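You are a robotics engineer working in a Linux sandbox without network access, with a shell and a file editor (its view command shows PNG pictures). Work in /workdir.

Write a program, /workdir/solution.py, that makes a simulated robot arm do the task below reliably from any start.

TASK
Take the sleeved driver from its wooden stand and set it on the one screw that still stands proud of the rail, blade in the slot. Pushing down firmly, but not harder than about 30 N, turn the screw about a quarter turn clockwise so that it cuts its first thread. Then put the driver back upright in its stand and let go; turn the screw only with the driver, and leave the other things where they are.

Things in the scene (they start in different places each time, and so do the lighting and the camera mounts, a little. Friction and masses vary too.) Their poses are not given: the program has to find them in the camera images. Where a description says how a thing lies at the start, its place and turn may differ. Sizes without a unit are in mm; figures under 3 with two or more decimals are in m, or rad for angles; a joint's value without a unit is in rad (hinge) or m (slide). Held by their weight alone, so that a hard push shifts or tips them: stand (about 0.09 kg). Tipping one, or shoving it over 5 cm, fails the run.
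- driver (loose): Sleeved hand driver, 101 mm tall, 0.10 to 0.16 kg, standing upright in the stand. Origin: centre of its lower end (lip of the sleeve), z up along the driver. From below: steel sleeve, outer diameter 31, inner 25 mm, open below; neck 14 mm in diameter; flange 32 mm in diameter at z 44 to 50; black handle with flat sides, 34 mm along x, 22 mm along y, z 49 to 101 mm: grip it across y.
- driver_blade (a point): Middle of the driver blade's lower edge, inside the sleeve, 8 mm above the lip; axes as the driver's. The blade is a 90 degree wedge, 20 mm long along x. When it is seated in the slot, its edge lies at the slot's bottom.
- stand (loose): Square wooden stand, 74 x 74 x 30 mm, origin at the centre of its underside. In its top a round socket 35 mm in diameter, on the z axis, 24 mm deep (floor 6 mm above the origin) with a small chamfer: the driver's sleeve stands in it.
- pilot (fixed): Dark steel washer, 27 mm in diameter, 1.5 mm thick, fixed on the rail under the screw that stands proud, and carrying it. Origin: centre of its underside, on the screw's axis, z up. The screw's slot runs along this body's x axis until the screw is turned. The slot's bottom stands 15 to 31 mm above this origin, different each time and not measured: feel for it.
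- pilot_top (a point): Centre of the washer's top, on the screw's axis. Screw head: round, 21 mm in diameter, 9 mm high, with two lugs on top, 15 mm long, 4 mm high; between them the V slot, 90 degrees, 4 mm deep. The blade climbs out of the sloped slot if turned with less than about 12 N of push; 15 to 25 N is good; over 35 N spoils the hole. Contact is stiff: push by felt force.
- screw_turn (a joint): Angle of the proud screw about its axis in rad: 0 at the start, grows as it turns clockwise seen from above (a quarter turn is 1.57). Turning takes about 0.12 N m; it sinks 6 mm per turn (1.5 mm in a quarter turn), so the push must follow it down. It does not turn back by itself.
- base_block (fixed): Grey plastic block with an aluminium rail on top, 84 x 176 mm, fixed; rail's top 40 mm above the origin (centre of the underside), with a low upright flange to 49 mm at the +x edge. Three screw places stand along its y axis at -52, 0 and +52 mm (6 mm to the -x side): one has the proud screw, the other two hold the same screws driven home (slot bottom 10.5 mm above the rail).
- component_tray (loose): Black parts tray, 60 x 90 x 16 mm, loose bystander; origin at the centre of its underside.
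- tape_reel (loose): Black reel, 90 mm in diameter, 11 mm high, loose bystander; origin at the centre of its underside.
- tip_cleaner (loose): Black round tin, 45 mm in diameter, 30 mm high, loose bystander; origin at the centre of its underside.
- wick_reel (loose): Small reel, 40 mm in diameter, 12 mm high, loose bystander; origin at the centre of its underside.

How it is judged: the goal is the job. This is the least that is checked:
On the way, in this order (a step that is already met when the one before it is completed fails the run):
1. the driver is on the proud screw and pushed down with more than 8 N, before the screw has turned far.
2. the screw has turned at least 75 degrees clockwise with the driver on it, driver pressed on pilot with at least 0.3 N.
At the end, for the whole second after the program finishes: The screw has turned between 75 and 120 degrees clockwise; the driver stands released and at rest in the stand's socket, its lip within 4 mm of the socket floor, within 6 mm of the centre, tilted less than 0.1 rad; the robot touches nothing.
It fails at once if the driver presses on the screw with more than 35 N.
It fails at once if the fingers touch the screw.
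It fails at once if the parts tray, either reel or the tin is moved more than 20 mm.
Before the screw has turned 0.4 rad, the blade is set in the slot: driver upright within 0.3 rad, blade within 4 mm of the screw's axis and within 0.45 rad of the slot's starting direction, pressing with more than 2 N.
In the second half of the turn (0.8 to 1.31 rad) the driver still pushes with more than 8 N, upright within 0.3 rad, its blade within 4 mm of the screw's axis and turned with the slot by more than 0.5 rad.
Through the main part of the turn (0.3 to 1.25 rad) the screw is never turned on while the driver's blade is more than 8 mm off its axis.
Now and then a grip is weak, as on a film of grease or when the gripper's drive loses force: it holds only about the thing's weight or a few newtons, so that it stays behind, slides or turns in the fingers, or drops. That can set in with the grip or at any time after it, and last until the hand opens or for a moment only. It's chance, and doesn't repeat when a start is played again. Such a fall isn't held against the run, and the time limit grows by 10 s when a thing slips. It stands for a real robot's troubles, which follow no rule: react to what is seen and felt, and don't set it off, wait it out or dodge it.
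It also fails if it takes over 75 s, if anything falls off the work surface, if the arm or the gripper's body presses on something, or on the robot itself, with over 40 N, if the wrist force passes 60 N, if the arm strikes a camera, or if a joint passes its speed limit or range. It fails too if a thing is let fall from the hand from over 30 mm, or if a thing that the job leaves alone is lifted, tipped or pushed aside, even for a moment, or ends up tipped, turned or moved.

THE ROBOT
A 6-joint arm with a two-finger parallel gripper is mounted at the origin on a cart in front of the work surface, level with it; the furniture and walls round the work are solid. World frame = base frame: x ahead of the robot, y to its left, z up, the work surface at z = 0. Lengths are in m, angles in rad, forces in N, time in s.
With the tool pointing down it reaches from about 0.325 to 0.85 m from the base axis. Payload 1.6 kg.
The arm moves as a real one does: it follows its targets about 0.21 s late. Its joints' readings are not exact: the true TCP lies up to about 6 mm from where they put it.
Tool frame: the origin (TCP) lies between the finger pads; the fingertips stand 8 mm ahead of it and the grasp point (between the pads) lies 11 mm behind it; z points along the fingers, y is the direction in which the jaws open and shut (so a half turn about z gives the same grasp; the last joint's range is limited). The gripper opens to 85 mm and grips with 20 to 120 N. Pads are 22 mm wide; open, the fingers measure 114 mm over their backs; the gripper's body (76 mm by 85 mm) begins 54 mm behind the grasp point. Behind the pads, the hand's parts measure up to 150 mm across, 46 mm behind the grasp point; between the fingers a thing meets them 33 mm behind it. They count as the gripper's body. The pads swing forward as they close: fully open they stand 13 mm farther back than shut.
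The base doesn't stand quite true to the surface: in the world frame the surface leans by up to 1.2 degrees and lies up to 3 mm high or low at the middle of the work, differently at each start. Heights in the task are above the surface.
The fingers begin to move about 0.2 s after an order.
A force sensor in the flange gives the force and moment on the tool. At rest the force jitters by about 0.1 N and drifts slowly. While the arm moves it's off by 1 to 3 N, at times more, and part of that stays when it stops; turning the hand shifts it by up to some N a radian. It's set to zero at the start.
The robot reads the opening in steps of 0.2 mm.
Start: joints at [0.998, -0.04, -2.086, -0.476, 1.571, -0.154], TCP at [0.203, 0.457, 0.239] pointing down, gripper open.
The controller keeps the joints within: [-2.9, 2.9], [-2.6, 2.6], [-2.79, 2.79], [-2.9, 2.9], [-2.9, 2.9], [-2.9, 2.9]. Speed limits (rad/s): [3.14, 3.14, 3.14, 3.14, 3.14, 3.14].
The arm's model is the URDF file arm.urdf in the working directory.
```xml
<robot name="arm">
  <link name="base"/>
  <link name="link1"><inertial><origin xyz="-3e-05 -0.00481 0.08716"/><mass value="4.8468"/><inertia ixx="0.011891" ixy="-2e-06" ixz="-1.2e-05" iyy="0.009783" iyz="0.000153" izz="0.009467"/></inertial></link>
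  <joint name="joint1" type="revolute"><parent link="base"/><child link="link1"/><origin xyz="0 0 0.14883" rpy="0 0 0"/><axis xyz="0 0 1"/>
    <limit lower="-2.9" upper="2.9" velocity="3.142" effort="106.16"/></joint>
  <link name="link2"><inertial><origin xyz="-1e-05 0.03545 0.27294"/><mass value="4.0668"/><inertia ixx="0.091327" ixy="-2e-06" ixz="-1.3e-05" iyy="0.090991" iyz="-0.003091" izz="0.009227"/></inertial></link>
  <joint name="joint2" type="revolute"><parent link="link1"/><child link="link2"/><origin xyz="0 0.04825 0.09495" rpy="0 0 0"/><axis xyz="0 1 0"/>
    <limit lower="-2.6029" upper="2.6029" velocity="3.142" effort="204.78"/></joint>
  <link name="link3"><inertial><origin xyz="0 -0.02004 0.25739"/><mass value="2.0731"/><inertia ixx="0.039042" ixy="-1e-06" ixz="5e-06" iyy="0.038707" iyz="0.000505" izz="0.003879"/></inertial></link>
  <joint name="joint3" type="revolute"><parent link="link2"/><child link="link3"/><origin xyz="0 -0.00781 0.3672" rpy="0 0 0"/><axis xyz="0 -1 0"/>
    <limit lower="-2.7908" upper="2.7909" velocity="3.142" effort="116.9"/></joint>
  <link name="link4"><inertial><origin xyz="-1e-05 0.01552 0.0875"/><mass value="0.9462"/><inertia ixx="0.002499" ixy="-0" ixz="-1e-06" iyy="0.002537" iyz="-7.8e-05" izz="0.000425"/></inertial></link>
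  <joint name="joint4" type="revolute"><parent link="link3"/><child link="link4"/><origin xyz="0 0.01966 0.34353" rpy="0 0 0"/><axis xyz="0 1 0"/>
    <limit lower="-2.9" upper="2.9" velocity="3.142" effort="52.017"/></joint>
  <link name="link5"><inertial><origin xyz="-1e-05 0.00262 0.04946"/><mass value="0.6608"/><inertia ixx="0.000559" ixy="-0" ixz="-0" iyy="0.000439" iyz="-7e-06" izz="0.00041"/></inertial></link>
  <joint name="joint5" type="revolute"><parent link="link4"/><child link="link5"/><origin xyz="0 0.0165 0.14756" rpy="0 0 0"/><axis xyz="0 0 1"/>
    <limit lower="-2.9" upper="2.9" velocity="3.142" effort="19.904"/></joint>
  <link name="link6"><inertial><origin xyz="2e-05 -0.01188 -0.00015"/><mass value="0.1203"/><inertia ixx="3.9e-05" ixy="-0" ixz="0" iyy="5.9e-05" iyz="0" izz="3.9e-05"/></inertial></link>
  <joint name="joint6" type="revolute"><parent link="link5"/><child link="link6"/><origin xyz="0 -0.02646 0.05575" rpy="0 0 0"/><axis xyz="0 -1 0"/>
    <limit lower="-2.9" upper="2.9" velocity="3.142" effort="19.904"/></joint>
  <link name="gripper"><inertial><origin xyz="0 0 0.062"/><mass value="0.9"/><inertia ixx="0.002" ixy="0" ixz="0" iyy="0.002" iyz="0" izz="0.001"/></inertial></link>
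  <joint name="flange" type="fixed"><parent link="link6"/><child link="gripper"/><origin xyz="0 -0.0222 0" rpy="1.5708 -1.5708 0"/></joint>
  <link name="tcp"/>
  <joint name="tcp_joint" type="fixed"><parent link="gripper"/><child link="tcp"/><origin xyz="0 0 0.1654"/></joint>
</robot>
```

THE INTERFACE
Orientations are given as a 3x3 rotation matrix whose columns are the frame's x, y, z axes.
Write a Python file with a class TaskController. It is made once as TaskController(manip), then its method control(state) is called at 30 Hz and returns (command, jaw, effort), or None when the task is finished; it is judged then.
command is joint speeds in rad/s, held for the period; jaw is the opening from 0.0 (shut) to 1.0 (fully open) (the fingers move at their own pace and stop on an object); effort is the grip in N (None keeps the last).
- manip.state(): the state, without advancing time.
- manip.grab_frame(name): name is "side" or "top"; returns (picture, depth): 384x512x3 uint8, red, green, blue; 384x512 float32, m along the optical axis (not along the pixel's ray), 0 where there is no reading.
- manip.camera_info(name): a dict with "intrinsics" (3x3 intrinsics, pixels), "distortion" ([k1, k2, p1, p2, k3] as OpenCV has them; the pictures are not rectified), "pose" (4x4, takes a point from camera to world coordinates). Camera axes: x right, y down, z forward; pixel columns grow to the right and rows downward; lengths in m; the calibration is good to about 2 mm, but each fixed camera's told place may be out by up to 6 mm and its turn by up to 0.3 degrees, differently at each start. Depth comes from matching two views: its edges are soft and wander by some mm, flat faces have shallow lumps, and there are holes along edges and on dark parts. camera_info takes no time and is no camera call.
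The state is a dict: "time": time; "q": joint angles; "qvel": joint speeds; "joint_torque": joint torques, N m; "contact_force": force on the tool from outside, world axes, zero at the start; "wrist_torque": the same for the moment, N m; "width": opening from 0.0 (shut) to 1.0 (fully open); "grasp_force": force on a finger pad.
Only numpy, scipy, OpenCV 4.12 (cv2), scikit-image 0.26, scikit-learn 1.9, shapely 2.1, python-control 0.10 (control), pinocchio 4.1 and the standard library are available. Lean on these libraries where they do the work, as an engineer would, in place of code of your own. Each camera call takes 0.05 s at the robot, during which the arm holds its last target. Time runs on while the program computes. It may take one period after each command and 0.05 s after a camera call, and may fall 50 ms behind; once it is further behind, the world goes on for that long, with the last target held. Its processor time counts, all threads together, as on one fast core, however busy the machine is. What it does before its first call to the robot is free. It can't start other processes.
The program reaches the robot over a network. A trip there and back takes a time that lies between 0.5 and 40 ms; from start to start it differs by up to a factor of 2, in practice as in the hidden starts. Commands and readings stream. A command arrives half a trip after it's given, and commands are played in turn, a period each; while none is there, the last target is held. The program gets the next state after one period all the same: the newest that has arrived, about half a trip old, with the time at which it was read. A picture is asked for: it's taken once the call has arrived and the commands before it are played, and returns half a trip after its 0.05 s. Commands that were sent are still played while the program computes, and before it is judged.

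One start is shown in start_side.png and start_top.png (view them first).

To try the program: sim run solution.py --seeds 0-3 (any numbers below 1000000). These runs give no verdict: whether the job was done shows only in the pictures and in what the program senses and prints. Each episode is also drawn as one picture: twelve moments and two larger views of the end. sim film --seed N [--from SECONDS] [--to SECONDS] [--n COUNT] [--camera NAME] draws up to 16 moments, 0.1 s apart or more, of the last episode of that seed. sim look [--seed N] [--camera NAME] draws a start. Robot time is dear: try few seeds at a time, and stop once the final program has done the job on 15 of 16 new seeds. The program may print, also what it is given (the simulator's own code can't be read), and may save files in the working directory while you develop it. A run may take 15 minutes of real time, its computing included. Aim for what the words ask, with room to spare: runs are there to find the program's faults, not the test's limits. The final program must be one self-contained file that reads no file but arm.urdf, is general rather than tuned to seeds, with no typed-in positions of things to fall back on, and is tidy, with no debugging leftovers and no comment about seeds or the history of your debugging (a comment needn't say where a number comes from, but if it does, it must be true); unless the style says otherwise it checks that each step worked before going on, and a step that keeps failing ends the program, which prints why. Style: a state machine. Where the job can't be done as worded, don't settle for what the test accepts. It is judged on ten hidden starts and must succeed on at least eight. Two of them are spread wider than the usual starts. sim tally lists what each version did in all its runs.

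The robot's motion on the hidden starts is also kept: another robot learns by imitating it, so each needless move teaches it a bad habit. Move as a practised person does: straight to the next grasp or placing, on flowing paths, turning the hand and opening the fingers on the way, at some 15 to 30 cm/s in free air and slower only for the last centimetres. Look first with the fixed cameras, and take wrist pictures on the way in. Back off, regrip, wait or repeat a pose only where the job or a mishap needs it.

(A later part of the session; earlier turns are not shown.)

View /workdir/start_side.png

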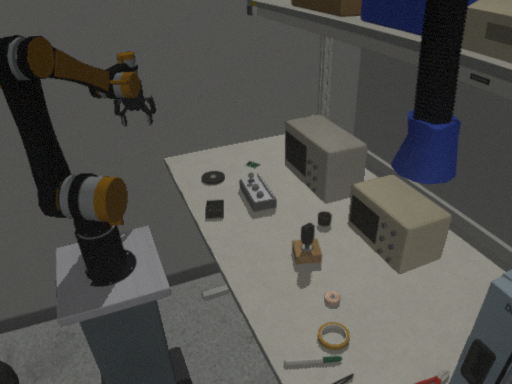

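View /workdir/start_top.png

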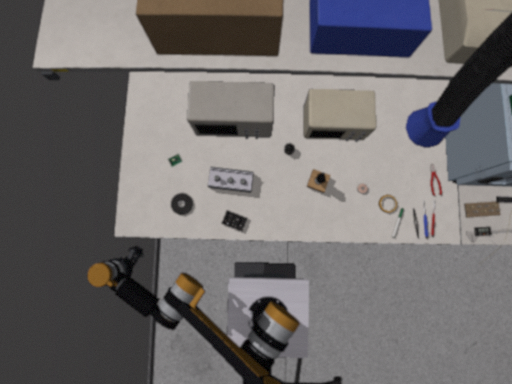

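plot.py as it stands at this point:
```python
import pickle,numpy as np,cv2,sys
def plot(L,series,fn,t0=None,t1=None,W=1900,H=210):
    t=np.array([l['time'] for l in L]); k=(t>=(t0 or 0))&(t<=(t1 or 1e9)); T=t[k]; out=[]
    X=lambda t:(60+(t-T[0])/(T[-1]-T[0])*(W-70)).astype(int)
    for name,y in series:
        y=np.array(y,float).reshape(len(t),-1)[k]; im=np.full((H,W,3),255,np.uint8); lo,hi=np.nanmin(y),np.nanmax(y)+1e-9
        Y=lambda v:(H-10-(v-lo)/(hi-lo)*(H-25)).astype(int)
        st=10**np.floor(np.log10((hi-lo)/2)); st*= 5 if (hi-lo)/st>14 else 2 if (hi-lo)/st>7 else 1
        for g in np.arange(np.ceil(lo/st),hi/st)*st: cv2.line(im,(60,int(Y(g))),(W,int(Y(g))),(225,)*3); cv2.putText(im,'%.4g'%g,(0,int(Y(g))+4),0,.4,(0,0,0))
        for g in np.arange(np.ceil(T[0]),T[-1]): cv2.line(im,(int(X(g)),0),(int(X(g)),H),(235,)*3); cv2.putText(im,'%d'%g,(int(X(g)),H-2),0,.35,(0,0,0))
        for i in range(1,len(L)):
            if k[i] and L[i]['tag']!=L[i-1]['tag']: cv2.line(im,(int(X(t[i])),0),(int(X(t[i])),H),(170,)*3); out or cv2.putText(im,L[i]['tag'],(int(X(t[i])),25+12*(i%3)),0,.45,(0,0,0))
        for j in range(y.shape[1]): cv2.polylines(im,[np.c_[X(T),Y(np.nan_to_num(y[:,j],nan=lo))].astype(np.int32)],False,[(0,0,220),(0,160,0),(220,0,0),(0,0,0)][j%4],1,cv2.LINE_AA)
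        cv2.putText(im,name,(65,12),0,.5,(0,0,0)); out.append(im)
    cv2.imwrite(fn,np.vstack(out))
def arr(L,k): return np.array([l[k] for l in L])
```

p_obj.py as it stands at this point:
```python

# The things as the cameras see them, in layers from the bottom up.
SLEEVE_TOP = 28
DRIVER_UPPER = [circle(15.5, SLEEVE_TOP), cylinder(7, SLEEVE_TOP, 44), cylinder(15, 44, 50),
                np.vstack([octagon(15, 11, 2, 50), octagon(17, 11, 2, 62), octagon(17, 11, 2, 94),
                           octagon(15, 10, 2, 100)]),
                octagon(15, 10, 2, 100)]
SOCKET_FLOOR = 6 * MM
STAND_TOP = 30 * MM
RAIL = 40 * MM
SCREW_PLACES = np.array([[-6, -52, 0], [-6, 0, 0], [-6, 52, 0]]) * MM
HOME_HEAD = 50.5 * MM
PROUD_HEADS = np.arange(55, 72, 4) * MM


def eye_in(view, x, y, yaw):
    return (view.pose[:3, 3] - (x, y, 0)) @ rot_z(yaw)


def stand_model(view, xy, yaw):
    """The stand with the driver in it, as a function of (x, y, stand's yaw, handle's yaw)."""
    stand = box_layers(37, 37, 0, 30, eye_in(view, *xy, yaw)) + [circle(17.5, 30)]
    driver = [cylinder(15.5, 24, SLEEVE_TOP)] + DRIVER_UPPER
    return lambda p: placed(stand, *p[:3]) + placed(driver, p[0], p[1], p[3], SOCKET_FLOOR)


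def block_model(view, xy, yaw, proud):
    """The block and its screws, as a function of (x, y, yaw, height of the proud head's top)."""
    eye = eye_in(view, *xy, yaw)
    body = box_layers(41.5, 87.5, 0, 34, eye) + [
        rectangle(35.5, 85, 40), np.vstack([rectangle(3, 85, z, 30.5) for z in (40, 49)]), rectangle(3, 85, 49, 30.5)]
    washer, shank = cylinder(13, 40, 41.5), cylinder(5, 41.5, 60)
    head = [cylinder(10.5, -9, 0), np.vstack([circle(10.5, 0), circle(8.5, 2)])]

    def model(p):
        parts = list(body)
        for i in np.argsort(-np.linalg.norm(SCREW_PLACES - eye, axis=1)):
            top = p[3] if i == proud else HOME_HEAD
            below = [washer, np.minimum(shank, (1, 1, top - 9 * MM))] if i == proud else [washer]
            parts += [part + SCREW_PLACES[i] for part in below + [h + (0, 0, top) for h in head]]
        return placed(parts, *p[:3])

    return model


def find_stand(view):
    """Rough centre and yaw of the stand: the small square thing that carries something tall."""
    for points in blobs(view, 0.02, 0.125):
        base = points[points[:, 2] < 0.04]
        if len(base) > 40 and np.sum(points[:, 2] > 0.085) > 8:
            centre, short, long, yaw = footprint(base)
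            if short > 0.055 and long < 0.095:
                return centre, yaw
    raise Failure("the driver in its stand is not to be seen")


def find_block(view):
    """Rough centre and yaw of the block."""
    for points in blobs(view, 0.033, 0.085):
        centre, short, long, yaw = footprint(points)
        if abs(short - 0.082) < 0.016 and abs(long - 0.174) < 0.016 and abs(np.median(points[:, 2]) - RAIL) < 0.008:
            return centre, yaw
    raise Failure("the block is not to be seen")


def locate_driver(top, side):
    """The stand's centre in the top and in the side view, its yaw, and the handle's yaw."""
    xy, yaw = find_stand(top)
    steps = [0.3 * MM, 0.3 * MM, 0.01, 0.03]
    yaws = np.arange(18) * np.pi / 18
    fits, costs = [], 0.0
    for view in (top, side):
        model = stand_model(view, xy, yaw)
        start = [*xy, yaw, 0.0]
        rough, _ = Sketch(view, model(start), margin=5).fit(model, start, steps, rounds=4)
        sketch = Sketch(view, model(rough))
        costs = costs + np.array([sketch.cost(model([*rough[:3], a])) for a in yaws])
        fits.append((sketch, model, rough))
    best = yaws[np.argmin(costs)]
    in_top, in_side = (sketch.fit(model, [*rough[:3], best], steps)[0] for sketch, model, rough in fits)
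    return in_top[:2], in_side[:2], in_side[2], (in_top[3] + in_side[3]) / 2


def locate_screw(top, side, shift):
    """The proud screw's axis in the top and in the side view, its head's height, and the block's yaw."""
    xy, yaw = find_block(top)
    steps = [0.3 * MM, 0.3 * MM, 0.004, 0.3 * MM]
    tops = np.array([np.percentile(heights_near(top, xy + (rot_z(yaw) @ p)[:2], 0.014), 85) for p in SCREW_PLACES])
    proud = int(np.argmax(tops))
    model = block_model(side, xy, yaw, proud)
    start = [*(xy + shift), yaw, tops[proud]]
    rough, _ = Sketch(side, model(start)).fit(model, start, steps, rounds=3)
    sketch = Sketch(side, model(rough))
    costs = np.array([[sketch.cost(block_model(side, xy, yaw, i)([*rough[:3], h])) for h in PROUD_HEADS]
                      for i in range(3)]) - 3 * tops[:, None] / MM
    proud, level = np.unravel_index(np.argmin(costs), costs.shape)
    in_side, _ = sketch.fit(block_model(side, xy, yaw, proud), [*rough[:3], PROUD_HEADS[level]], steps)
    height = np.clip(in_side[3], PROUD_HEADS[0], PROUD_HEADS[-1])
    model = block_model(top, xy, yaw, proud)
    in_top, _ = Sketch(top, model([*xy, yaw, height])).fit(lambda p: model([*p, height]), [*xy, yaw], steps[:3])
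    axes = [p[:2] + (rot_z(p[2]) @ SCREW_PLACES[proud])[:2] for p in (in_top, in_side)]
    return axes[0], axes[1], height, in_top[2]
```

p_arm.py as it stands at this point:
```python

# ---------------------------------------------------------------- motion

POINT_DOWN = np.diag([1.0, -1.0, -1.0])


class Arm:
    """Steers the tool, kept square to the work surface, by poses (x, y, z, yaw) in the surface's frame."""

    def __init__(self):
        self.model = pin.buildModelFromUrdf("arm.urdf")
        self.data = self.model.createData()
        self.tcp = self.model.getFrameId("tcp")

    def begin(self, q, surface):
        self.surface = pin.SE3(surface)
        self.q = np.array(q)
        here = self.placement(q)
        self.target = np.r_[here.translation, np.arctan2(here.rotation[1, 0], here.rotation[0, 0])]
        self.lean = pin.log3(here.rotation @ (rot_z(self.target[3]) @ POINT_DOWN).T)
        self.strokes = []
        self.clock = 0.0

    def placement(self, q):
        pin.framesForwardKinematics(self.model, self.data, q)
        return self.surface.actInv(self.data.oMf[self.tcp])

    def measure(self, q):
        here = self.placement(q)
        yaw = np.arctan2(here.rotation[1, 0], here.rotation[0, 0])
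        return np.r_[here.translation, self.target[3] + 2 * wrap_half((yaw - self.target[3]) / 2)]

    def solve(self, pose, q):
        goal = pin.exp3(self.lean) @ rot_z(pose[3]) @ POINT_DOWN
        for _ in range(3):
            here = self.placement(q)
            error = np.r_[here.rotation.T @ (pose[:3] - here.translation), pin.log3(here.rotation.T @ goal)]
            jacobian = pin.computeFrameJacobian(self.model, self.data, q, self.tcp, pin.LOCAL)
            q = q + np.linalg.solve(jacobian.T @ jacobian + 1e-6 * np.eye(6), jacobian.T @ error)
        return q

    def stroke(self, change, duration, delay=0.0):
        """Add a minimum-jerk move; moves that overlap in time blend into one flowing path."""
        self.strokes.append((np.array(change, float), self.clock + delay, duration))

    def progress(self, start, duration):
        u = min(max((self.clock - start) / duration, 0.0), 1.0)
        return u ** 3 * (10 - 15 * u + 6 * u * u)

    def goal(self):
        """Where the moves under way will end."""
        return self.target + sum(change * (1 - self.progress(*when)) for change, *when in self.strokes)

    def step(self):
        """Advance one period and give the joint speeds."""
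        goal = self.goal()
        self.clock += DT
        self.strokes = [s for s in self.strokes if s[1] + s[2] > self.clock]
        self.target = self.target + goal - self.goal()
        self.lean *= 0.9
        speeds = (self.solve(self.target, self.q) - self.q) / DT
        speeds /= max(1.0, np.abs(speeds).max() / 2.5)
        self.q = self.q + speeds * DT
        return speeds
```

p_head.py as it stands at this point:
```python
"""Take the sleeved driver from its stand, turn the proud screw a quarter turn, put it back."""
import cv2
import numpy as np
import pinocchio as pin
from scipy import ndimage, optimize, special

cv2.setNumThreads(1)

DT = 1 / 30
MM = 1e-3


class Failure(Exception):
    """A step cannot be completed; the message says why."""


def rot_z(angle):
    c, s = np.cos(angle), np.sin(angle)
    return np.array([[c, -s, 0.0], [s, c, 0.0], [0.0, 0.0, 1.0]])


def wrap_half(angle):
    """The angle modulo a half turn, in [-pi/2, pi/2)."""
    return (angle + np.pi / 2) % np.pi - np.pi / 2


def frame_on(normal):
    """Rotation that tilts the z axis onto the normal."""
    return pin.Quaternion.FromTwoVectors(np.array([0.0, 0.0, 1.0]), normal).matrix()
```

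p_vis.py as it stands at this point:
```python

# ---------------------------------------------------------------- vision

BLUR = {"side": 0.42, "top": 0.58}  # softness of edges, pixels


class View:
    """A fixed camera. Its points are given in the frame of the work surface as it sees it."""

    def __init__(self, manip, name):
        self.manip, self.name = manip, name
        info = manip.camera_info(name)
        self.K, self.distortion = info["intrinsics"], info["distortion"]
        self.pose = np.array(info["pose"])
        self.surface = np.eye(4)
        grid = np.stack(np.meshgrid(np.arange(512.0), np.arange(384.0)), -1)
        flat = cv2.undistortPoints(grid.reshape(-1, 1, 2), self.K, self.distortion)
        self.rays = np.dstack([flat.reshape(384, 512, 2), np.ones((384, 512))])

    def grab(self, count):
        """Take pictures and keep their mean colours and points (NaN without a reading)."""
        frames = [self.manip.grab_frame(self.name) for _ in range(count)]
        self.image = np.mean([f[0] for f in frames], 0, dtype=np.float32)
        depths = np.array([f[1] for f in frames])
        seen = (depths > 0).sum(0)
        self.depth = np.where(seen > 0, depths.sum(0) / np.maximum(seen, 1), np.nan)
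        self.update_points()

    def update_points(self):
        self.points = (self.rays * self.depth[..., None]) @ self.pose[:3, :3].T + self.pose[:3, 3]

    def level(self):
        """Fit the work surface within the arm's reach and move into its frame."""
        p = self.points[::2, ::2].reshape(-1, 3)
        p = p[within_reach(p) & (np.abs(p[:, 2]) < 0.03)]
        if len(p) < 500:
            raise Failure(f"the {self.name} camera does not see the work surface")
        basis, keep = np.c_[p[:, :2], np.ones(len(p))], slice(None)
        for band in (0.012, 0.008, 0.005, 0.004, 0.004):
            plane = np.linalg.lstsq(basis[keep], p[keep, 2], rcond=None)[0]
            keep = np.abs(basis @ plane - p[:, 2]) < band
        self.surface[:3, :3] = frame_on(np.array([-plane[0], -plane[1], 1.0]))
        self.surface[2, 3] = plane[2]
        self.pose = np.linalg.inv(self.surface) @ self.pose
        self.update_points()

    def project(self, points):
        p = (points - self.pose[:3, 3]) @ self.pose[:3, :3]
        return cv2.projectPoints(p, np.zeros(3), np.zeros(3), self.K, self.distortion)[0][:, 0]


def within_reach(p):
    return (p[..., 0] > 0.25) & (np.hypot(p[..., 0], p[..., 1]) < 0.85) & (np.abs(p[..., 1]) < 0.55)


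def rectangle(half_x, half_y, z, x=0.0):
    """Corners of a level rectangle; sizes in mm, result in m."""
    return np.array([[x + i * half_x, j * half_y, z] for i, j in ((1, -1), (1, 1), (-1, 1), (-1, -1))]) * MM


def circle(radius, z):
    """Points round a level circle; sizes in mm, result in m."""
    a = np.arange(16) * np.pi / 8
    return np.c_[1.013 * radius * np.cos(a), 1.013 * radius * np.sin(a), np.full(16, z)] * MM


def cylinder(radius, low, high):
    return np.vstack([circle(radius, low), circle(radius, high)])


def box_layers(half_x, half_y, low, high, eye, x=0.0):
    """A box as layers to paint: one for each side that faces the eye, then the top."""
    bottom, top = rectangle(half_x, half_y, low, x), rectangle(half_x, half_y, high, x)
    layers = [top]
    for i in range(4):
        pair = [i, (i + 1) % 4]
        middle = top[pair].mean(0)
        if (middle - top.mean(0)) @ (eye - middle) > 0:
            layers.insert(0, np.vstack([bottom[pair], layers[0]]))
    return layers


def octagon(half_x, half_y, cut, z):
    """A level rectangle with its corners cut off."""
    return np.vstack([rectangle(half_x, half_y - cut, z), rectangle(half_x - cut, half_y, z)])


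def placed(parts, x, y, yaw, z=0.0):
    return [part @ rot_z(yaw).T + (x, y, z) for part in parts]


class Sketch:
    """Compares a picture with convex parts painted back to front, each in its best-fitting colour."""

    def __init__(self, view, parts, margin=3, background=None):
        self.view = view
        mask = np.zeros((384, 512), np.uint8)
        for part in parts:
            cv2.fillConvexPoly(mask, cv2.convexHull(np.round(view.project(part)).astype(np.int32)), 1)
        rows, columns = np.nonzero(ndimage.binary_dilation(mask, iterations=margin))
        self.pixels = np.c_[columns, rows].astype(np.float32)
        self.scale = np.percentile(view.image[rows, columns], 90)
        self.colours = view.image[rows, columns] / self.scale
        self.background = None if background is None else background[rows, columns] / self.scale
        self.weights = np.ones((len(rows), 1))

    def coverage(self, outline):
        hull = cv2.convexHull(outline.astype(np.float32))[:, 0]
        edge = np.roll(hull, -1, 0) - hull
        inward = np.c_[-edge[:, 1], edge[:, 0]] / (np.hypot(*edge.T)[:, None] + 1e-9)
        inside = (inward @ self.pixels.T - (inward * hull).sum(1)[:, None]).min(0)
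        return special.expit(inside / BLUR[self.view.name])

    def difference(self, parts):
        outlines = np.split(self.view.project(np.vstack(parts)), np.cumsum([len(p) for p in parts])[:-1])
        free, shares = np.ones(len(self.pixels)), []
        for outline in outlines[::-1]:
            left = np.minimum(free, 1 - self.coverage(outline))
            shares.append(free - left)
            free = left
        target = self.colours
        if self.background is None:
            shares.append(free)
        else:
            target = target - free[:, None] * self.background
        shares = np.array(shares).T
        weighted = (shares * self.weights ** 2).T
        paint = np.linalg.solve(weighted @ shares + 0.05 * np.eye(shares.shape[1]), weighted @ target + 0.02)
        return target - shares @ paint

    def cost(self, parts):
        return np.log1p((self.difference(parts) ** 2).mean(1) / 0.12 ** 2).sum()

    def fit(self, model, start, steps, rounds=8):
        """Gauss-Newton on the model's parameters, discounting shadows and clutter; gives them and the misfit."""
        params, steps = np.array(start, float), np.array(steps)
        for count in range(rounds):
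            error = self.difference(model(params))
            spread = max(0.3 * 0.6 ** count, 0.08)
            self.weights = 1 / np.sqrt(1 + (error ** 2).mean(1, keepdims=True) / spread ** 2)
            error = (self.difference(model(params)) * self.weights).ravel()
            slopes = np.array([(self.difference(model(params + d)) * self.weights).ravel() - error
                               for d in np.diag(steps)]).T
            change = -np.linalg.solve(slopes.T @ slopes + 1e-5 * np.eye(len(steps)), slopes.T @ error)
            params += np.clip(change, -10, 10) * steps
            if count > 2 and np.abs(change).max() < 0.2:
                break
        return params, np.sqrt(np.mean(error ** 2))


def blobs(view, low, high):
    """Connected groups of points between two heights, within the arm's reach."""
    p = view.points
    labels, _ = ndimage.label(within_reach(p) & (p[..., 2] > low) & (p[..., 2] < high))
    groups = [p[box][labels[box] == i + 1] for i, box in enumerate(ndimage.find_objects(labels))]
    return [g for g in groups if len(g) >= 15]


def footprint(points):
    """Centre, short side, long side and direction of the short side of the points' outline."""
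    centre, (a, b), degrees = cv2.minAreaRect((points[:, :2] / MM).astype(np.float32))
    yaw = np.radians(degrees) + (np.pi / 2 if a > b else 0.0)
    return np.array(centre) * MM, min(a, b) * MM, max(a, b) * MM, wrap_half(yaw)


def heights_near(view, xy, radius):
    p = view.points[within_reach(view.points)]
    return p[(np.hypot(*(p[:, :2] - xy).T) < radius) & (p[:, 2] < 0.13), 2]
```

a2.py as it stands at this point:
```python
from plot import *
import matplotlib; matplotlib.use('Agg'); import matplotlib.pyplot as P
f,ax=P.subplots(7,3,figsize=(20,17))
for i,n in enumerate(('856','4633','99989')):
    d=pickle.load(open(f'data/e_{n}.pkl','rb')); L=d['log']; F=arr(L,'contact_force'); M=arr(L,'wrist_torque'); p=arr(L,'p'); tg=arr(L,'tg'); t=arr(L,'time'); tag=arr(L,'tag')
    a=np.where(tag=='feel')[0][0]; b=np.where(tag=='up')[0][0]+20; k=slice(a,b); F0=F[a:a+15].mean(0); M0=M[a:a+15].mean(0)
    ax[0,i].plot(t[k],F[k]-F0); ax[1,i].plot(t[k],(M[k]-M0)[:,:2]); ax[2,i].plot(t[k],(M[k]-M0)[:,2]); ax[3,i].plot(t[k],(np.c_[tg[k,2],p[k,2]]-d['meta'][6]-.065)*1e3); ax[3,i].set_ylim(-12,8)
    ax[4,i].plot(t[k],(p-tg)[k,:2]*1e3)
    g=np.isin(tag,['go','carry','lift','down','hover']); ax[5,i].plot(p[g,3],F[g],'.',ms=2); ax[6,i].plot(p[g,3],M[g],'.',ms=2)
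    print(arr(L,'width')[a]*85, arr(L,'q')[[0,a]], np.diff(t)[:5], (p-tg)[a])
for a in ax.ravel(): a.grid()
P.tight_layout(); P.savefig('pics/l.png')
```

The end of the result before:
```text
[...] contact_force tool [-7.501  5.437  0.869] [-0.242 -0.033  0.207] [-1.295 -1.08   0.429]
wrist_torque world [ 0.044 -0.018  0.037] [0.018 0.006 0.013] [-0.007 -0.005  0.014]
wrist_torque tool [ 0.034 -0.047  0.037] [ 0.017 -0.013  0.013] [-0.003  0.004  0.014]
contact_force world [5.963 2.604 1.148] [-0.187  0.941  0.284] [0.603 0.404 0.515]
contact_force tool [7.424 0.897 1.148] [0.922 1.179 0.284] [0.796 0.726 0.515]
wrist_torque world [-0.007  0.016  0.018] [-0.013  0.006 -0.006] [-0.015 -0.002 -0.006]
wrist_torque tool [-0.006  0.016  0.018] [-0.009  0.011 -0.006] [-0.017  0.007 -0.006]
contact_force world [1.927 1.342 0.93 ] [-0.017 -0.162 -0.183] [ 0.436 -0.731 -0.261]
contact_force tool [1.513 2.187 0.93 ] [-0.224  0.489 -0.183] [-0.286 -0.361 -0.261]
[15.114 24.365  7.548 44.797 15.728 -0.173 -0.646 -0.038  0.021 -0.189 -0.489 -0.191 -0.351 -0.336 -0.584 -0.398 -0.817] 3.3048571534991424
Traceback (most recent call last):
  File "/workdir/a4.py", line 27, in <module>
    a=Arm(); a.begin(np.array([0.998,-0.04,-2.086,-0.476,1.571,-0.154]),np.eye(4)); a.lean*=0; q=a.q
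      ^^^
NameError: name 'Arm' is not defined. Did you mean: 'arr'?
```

```bash
cd /workdir; python3 - <<'E'
s=open('p_obj.py').read()
s=s.replace("SLEEVE_TOP = 28","SLEEVE_TOP = 25").replace("cylinder(15, 44, 50)","cylinder(15.5, 44, 50)")
s+='''
def locate_held(view, background, lip, yaw):
    """Centre of the held driver's lip, given where it is thought to be; None if it is not there.

    The outline fixes the line of sight. Along that line the depth reading and the expected
    height count equally, unless they disagree so much that the driver must have slid.
    """
    background = background * np.median(view.image[::4, ::4].sum(2) / (background[::4, ::4].sum(2) + 1))
    eye = view.pose[:3, 3]
    ahead = (lip - eye)[:2] / np.linalg.norm((lip - eye)[:2])
    across = np.array([-ahead[1], ahead[0]])
    parts = [cylinder(15.5, 0, SLEEVE_TOP)] + DRIVER_UPPER[:3] + [
        np.vstack([octagon(15, 11, 2, 50), octagon(17, 16, 3, 62), octagon(17, 16, 3, 110)])]

    def point(p):
        return lip + np.r_[p[0] * across, p[1]]

    def model(p):
        x, y, z = point(p)
        return placed(parts, x, y, yaw, z)

    def sketch_round(p, low, high, margin):
        return Sketch(view, [cylinder(15.5, low, high) + point(p)], margin, background)

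    wide = sketch_round([0, 0], -40, 44, 4)
    best = min(([a, z] for a in (-5 * MM, 0, 5 * MM) for z in np.arange(-40, 13, 4) * MM),
               key=lambda p: wide.cost(model(p)))
    best, _ = sketch_round(best, 0, 44, 3).fit(model, best, [0.3 * MM] * 2)
    seen = point(best)
    face = np.array([seen + np.r_[a * across - np.sqrt(0.0155 ** 2 - a * a) * ahead, z]
                     for a in np.arange(-6, 7, 3) * MM for z in np.arange(6, 23, 3) * MM])
    columns, rows = np.round(view.project(face)).astype(int).T
    ratios = view.depth[rows, columns] / ((face - eye) @ view.pose[:3, 2])
    if np.isfinite(ratios).sum() < 8:
        return None
    by_depth = eye + (seen - eye) * np.nanmedian(ratios)
    by_height = eye + (seen - eye) * (lip[2] - eye[2]) / (seen[2] - eye[2])
    if np.linalg.norm((by_depth - lip)[:2]) > 0.03:
        return None
    return by_depth if abs(by_depth[2] - lip[2]) > 5 * MM else (by_depth + by_height) / 2

'''
open('p_obj.py','w').write(s)
s=open('p_arm.py').read()
a=s.index('    def stroke('); b=s.index('    def goal(')
s=s[:a]+'''    def stroke(self, change, duration, delay=0.0):
        """Add a smooth move; moves that overlap in time blend into one flowing path."""
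        self.strokes.append((np.array(change, float), self.clock + delay, duration))

    def progress(self, start, duration):
        """Share of a move that is done: its speed swells, holds and fades."""
        ramp = min(RAMP, duration / 2)
        t = min(max(self.clock - start, 0.0), duration)

        def swell(u):
            return u - ramp / 2 if u > ramp else u / 2 - ramp / (2 * np.pi) * np.sin(np.pi * u / ramp)

        return swell(t) / (duration - ramp) if t < duration / 2 else 1 - swell(duration - t) / (duration - ramp)

'''+s[b:]
s=s.replace("POINT_DOWN = np.diag([1.0, -1.0, -1.0])\n","""POINT_DOWN = np.diag([1.0, -1.0, -1.0])
CRUISE = 0.28      # m/s
TURN_CRUISE = 1.6  # rad/s
RAMP = 0.6         # s to reach the cruising speed


def travel_time(change):
    cruising = max(np.linalg.norm(change[:3]) / CRUISE, abs(change[3]) / TURN_CRUISE)
    return cruising + RAMP if cruising > RAMP else max(2 * np.sqrt(cruising * RAMP), 0.3)
""")
s+='''
class Touch:
    """The wrist sensor, less its offsets: the push along the tool, the side force and the twist."""

    LEVER = 0.245  # m from the sensor to the driver's lip

    def __init__(self, surface, yaw):
        self.axes = surface[:3, :3]
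        self.start_yaw = self.zero_yaw = yaw
        self.zero, self.slope, self.swing = np.zeros(4), np.zeros(2), 0j
        self.recent = deque(maxlen=6)

    def update(self, state, yaw):
        self.yaw = yaw
        self.recent.append(np.r_[state["wrist_torque"] @ self.axes, state["contact_force"] @ self.axes[:, 2]])
        reading = (self.recent[-1] + self.recent[max(-2, -len(self.recent))]) / 2 - self.zero
        reading[2:] -= self.slope * (yaw - self.zero_yaw)
        moment = complex(*reading[:2]) - self.swing * (np.exp(1j * yaw) - np.exp(1j * self.zero_yaw))
        self.side = np.array([-moment.imag, moment.real]) / self.LEVER  # the moments are the steadier reading
        self.twist, self.push = reading[2:]

    def tare(self, weight):
        """Zero in free air. What the turn since the start has shifted tells what further turning will."""
        self.zero, self.zero_yaw = np.mean(self.recent, 0), self.yaw
        turned = self.yaw - self.start_yaw
        chord = np.exp(1j * self.yaw) - np.exp(1j * self.start_yaw)
        self.slope = (self.zero[2:] + (0.0, weight)) * turned / (turned ** 2 + np.array([0.05, 0.5]))
        self.swing = complex(*self.zero[:2]) * chord.conjugate() / (abs(chord) ** 2 + 0.05)
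        self.side, self.twist, self.push = np.zeros(2), 0.0, 0.0

'''
open('p_arm.py','w').write(s)
s=open('p_head.py').read()
s=s.replace("import cv2\n","from collections import Counter, deque\n\nimport cv2\n").replace("ndimage, optimize, special","ndimage, special")
open('p_head.py','w').write(s)
E
cat > p_task.py <<'E'

# ---------------------------------------------------------------- the task

GRIP_FORCE = 90.0
JAW_OPEN = 58 / 85
TCP_ON_DRIVER = 65 * MM   # height of the TCP above the lip
DRIVER_WEIGHT = 1.3
SEATED = -8 * MM          # height of the lip above the screw head's top when the blade is in the slot
SEAT_PUSH = 9.0
TURN_PUSH = 19.0
TURN_RATE = 0.6
TURN_ANGLE = np.radians(94)
BITE = 0.07               # N m of twist that shows the blade is driving the screw


def dead_band(value, width):
    size = np.linalg.norm(value)
    return value * max(0.0, 1 - width / (size + 1e-9))


class TaskController:
    def __init__(self, manip):
        self.arm = Arm()
        self.manip = manip
        self.top, self.side = View(manip, "top"), View(manip, "side")
        self.jaw = 1.0
        self.touch = None
        self.visits = Counter()
        self.enter(self.look)

    def enter(self, state):
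        self.name = state.__name__
        self.visits[self.name] += 1
        if self.visits[self.name] > 4:
            raise Failure(f"'{self.name}' keeps failing")
        self.running = state()

    def control(self, state):
        self.sense(state)
        try:
            while True:
                try:
                    next(self.running)
                    return self.arm.step(), self.jaw, GRIP_FORCE
                except StopIteration as end:
                    if end.value is None:
                        return None
                    self.enter(end.value)
        except Failure as why:
            print(f"Stopped in state '{self.name}': {why}")
            return None

    def sense(self, state):
        self.state = state
        self.opening = state["width"] * 85 * MM
        if self.touch:
            self.pose = self.arm.measure(state["q"])
            self.touch.update(state, self.pose[3])

    def lip(self):
        return self.pose[:3] - (0, 0, self.reach_to_lip)

    def wait(self, seconds):
        for _ in range(round(seconds / DT)):
            yield

    def finish_moves(self, then=0.0):
        while self.arm.strokes:
            yield
        yield from self.wait(then)

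    def fly(self, pose, height, rise_first=0.0):
        """Start one flowing move: up to a height, across, and down to the pose."""
        change = pose - self.arm.goal()
        up = height - self.arm.goal()[2]
        across = change * (1, 1, 0, 1)
        rise, fall = np.array([0, 0, up, 0]), np.array([0, 0, change[2] - up, 0])
        span = travel_time(across)
        self.arm.stroke(rise, travel_time(rise) if up > 0 else span * 0.9)
        start = travel_time(rise) * rise_first
        self.arm.stroke(across, span, start)
        self.arm.stroke(fall, travel_time(fall) + 0.1, start + max(span - 0.4, 0.0))

    def comply(self, push, speed, sideways=0.55 * MM):
        """One period of force control: sink at a speed until touching, hold the push, give way sideways."""
        felt = self.touch.push
        sink = np.clip(0.45 * MM * (push - felt), -0.02, speed)
        if felt < 1.5:
            sink = speed
        give = np.clip(sideways * dead_band(self.touch.side, 0.3), -0.01, 0.01)
        self.arm.target[:3] += np.r_[give, -sink] * DT
        return give

    # ---- states

    def look(self):
        for view in (self.top, self.side):
            view.grab(3)
            view.level()
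        self.background = self.side.image
        stand_top, self.stand_seen, self.stand_yaw, handle_yaw = locate_driver(self.top, self.side)
        screw_top, self.screw_seen, self.head, block_yaw = locate_screw(self.top, self.side, self.stand_seen - stand_top)
        surface = (self.top.surface + self.side.surface) / 2
        surface[:3, :3] = frame_on(surface[:3, 2])
        self.arm.begin(self.state["q"], surface)
        self.touch = Touch(surface, self.arm.target[3])
        self.sense(self.state)
        self.slot_yaw = wrap_half(block_yaw)
        self.grasp = np.r_[(stand_top + self.stand_seen) / 2, SOCKET_FLOOR + TCP_ON_DRIVER,
                           0.3 + wrap_half(handle_yaw - 0.3)]
        self.screw = (screw_top + self.screw_seen) / 2
        return self.reach
        yield

    def reach(self):
        self.jaw = JAW_OPEN
        self.fly(self.grasp, self.grasp[2] + 0.07)
        yield from self.finish_moves()
        return self.grip

    def grip(self):
        self.jaw = 0.0
        yield from self.wait(0.5)
        for _ in range(20):
            if self.state["grasp_force"] > GRIP_FORCE / 2:
                break
            yield
        yield from self.wait(0.1)
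        self.reach_to_lip = self.pose[2] - SOCKET_FLOOR
        return self.carry

    def carry(self):
        hover = self.head + 0.026 + self.reach_to_lip
        self.fly(np.r_[self.screw, hover, self.slot_yaw], hover + 0.008, rise_first=0.6)
        yield from self.finish_moves(0.3)
        return self.aim

    def aim(self):
        self.touch.tare(DRIVER_WEIGHT)
        self.side.grab(2)
        self.pose = self.arm.measure(self.manip.state()["q"])
        lip = self.lip() + np.r_[self.screw_seen - self.screw, 0]
        seen = locate_held(self.side, self.background, lip, self.pose[3])
        if seen is None:
            raise Failure("driver lost")
        self.note("held", (seen - lip) / MM, "corr", (self.screw_seen - seen[:2]) / MM)
        self.reach_to_lip = self.pose[2] - seen[2]
        self.arm.stroke(np.r_[self.screw_seen - seen[:2], self.head + 0.009 - seen[2], 0], 0.6)
        yield from self.wait(0.45)
        return self.seat

    def seat(self):
        steady = 0
        for _ in range(round(8 / DT)):
            self.comply(SEAT_PUSH, 0.008)
            self.arm.target[3] += np.clip(8 * dead_band(self.touch.twist, 0.012), -0.4, 0.4) * DT
            calm = self.touch.push > 0.8 * SEAT_PUSH and np.linalg.norm(self.touch.side) < 1.5 and abs(self.touch.twist) < 0.025
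            steady = steady + 1 if calm else 0
            if steady > 5:
                break
            yield
        self.note("seat depth", (self.lip()[2] - self.head) / MM, "yaw", self.pose[3] - self.slot_yaw)
        if self.lip()[2] - self.head > -0.002:
            return self.bring_back
        return self.turn

    def turn(self):
        for _ in range(round(3 / DT)):
            self.comply(TURN_PUSH, 0.005)
            if self.touch.push > 0.8 * TURN_PUSH:
                break
            yield
        turned, rate, offset, last, z0 = 0.0, 0.0, 0.0, self.pose[3], self.pose[2]
        for _ in range(round(7 / DT)):
            if self.touch.twist > BITE:
                turned += last - self.pose[3]
            last = self.pose[3]
            left = TURN_ANGLE - turned - (self.pose[3] - self.arm.target[3])
            if left < 0.01:
                break
            rate = min(rate + 1.2 * DT, TURN_RATE, np.sqrt(4 * left))
            give = self.comply(TURN_PUSH, 0.005)
            tool_y = rot_z(self.arm.target[3])[:2, 1]
            offset += 0.7 * DT * (give @ tool_y) / TURN_RATE
            self.arm.target += np.r_[offset * tool_y, -6 * MM / (2 * np.pi), -1.0] * rate * DT
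            yield
        for _ in range(7):
            self.comply(TURN_PUSH, 0.005)
            yield
        self.note("turned", np.degrees(turned + last - self.pose[3]), "total", np.degrees(self.slot_yaw - self.pose[3]), "offset", offset / MM, "sank", (z0 - self.pose[2]) / MM)
        return self.bring_back

    def bring_back(self):
        above = self.grasp + (0, 0, STAND_TOP - SOCKET_FLOOR + 0.008, 0)
        self.fly(above, self.head + 0.045 + self.reach_to_lip, rise_first=0.6)
        yield from self.finish_moves(0.1)
        return self.insert

    def insert(self):
        self.touch.tare(DRIVER_WEIGHT)
        for _ in range(round(5 / DT)):
            self.comply(4.0, 0.016 if self.lip()[2] > SOCKET_FLOOR + 0.007 else 0.007)
            if self.touch.push > 3 and self.lip()[2] < SOCKET_FLOOR + 0.004:
                break
            yield
        self.note("inserted", self.lip()[2] / MM)
        return self.release

    def release(self):
        self.jaw = JAW_OPEN
        self.arm.target[2] = self.pose[2] - 0.5 * MM
        yield from self.wait(0.35)
        self.arm.stroke([0, 0, 0.07, 0], 0.8)
        yield from self.finish_moves(0.2)
E
cat > dev.py <<'E'

import pickle
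_Base=TaskController
np.set_printoptions(precision=2,suppress=True,linewidth=170)
class TaskController(_Base):
    def __init__(s,m):
        s.log=[]; s.pics=[]; _Base.__init__(s,m)
        for v in (s.side,s.top):
            def g(n,v=v,o=v.grab):
                o(n); s.pics.append((v.name,s.name,s.state['time'],v.image.astype(np.float16),v.depth.astype(np.float32),getattr(s,'pose',None)))
            v.grab=g
    def note(s,*a): print('  %.1f'%s.state['time'],*[np.round(x,2) if not isinstance(x,str) else x for x in a])
    def control(s,st):
        r=_Base.control(s,st)
        if s.touch and hasattr(s,'pose'):
            s.log.append(dict(st,tag=s.name,tg=s.arm.target.copy(),p=s.pose,push=s.touch.push,side=s.touch.side,twist=s.touch.twist,jaw=s.jaw,rl=getattr(s,'reach_to_lip',.065)))
        if r is None or st['time']>72 and not hasattr(s,'dumped'):
            s.dumped=1; n='data/r_%d.pkl'%(s.side.surface[2,3]*1e8%1e7); L=s.log
            seq=[(l['tag'],round(l['time'],1)) for i,l in enumerate(L) if i==0 or l['tag']!=L[i-1]['tag']]
            print(n,' '.join('%s@%s'%x for x in seq))
            tr=[l for l in L if l['tag']=='turn']
            if tr: print('  turn: push max %.1f, side max %.1f, twist med %.3f'%(max(l['push'] for l in tr),max(np.linalg.norm(l['side']) for l in tr),np.median([l['twist'] for l in tr])))
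            meta={k:v for k,v in s.__dict__.items() if isinstance(v,(float,np.ndarray,np.floating)) and k!='background'}
            pickle.dump(dict(log=L,pics=s.pics,meta=meta,poses={v.name:v.pose for v in(s.side,s.top)},info={c:s.manip.camera_info(c) for c in('side','top')}),open(n,'wb'))
        return r
E
cat > run.sh <<'E'
#!/bin/bash
cd /workdir; cat p_head.py p_vis.py p_obj.py p_arm.py p_task.py > solution.py; cat solution.py dev.py $2 > exp.py
sim run exp.py --seeds $1 > run.log 2>&1; grep -v "drawn, picture" run.log; grep "drawn" run.log | head -1
grep -E -o "^seed [0-9]+: |data/r_[0-9]+.pkl" run.log | tr -d : | while read a n; do if [ $a = seed ]; then S=$n; else mv $a data/run$S.pkl; fi; done
E
chmod +x run.sh
cat > pl.py <<'E'
from plot import *
import matplotlib; matplotlib.use('Agg'); import matplotlib.pyplot as P
tags=sys.argv[1].split(','); seeds=sys.argv[2:]
f,ax=P.subplots(7,len(seeds),figsize=(20,15),squeeze=False,sharex='col')
for i,n in enumerate(seeds):
    d=pickle.load(open(f'data/run{n}.pkl','rb')); L=d['log']; tag=arr(L,'tag'); k=np.where(np.isin(tag,tags)|(tags==['all']))[0]; L=L[k[0]:k[-1]+12]
    p=arr(L,'p'); tg=arr(L,'tg'); t=arr(L,'time'); m=d['meta']
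    ax[0,i].plot(t,arr(L,'push'),t,arr(L,'side')); ax[0,i].set_title(n); ax[1,i].plot(t,arr(L,'twist'))
    ax[2,i].plot(t,(np.c_[tg[:,2],p[:,2]]-arr(L,'rl')[:,None]-(m['head'] if 'seat' in tags or 'turn' in tags else 0))*1e3)
    if 'seat' in tags or 'turn' in tags: ax[2,i].set_ylim(-20,10)
    ax[3,i].plot(t,(p[:,:2]-p[0,:2])*1e3); ax[4,i].plot(t,p[:,3]-m['slot_yaw']); ax[5,i].plot(t,arr(L,'width')*85); ax[6,i].plot(t,arr(L,'grasp_force'))
    for j in range(1,len(L)):
        if L[j]['tag']!=L[j-1]['tag']:
            for a in ax[:,i]: a.axvline(t[j],c='k',lw=.5)
            ax[1,i].text(t[j],0,L[j]['tag'],rotation=90)
for a in ax.ravel(): a.grid()
for a,n in zip(ax[:,0],'push/side twist z xy yaw width grip'.split()): a.set_ylabel(n)
P.tight_layout(); P.savefig('pics/l.png')
E
./run.sh 0-7; python3 pl.py seat,turn 0 1 2 3
```

View /workdir/pics/l.png

```text
seed 0: ran (18.02 s, 0.18 s of it while the program computed)
  peaks (forces smoothed over 0.04 s; joint_speed as a share of its limit): {'wrist_N': 8.55, 'joint_speed': 0.26}
  printed:
      7.5 held [ 2.84 -1.24  0.44] corr [-3.45  2.05]
      9.9 seat depth -1.22 yaw -0.0
      15.4 inserted 6.42
    data/r_85649.pkl reach@0.0 grip@4.1 carry@4.7 aim@7.5 seat@8.1 bring_back@9.9 insert@12.9 release@15.4
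seed 1: ran (28.45 s, 0.28 s of it while the program computed)
  peaks (forces smoothed over 0.04 s; joint_speed as a share of its limit): {'wrist_N': 21.32, 'joint_speed': 0.6}
  printed:
      8.0 held [ 2.48  1.66 -0.07] corr [-4.13 -0.32]
      11.9 seat depth -6.03 yaw -0.01
      19.4 turned 65.26 total 182.92 offset 3.63 sank 2.69
      25.8 inserted 5.94
    data/r_463345.pkl reach@0.0 grip@4.6 carry@5.2 aim@8.0 seat@8.6 turn@11.9 bring_back@19.4 insert@23.3 release@25.8
      turn: push max 20.4, side max 3.3, twist med 0.038
seed 2: ran (24.52 s, 0.22 s of it while the program computed)
  peaks (forces smoothed over 0.04 s; joint_speed as a share of its limit): {'wrist_N': 17.11, 'joint_speed': 0.61}
  printed:
      7.8 held [0.39 0.78 1.22] corr [-0.94 -0.09]
      12.5 seat depth -7.85 yaw 0.15
      16.3 turned 92.96 total 86.13 offset -0.85 sank 1.34
      21.9 inserted 7.29
    data/r_9998968.pkl reach@0.0 grip@4.7 carry@5.3 aim@7.8 seat@8.4 turn@12.5 bring_back@16.3 insert@19.5 release@21.9
      turn: push max 19.5, side max 2.6, twist med 0.138
seed 3: ran (28.04 s, 0.17 s of it while the program computed)
  peaks (forces smoothed over 0.04 s; joint_speed as a share of its limit): {'wrist_N': 23.27, 'joint_speed': 0.58}
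  printed:
      7.1 held [ 0.59 -4.16 -1.77] corr [-2.12  3.59]
      10.2 seat depth -3.68 yaw 0.0
      18.1 turned 19.66 total 162.72 offset 0.62 sank 2.58
      25.4 inserted 4.27
    data/r_8127721.pkl reach@0.0 grip@4.0 carry@4.6 aim@7.1 seat@7.6 turn@10.2 bring_back@18.1 insert@22.8 release@25.4
      turn: push max 24.9, side max 5.7, twist med 0.052
seed 4: ran (24.0 s, 0.19 s of it while the program computed)
  peaks (forces smoothed over 0.04 s; joint_speed as a share of its limit): {'wrist_N': 19.3, 'joint_speed': 0.64}
  printed:
      7.3 held [ 2.51 -5.35  0.44] corr [-3.81  5.9 ]
      11.8 seat depth -8.48 yaw -0.1
      15.5 turned 92.78 total 99.99 offset 4.14 sank 1.0
      21.4 inserted 6.43
    data/r_818680.pkl reach@0.0 grip@4.0 carry@4.6 aim@7.3 seat@7.8 turn@11.8 bring_back@15.5 insert@18.9 release@21.4
      turn: push max 20.3, side max 5.4, twist med 0.158
seed 5: ran (30.04 s, 0.23 s of it while the program computed)
  peaks (forces smoothed over 0.04 s; joint_speed as a share of its limit): {'wrist_N': 19.81, 'joint_speed': 0.5}
  printed:
      8.5 held [ 2.3  -5.57  0.63] corr [-2.85  6.74]
      17.0 seat depth -6.26 yaw 0.42
      21.6 turned 93.01 total 75.9 offset 4.57 sank 1.14
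      27.4 inserted 6.64
    data/r_339434.pkl reach@0.0 grip@4.7 carry@5.3 aim@8.5 seat@9.0 turn@17.0 bring_back@21.6 insert@24.9 release@27.4
      turn: push max 20.8, side max 6.8, twist med 0.086
seed 6: ran (25.83 s, 0.16 s of it while the program computed)
  peaks (forces smoothed over 0.04 s; joint_speed as a share of its limit): {'wrist_N': 22.18, 'joint_speed': 0.61}
  printed:
      7.1 held [-0.94 -1.33  0.32] corr [-0.8   2.29]
      10.5 seat depth -4.2 yaw 0.13
      17.1 turned 65.3 total 155.97 offset -2.53 sank 2.87
      23.2 inserted 6.3
    data/r_892798.pkl reach@0.0 grip@4.1 carry@4.7 aim@7.1 seat@7.7 turn@10.5 bring_back@17.1 insert@20.6 release@23.2
      turn: push max 21.6, side max 3.6, twist med 0.020
seed 7: ran (28.76 s, 0.12 s of it while the program computed)
  peaks (forces smoothed over 0.04 s; joint_speed as a share of its limit): {'wrist_N': 18.9, 'joint_speed': 0.65}
  printed:
      7.8 held [-0.71 -1.95  0.09] corr [0.25 1.3 ]
      16.4 seat depth -7.1 yaw 0.05
      20.5 turned 92.69 total 92.17 offset 0.84 sank 1.16
      26.1 inserted 6.09
    data/r_9384122.pkl reach@0.0 grip@4.4 carry@5.0 aim@7.8 seat@8.4 turn@16.4 bring_back@20.5 insert@23.5 release@26.1
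      turn: push max 20.3, side max 3.9, twist med 0.124
8 run
seed 0 drawn, picture: /workdir/pics/film_27_0.png
```

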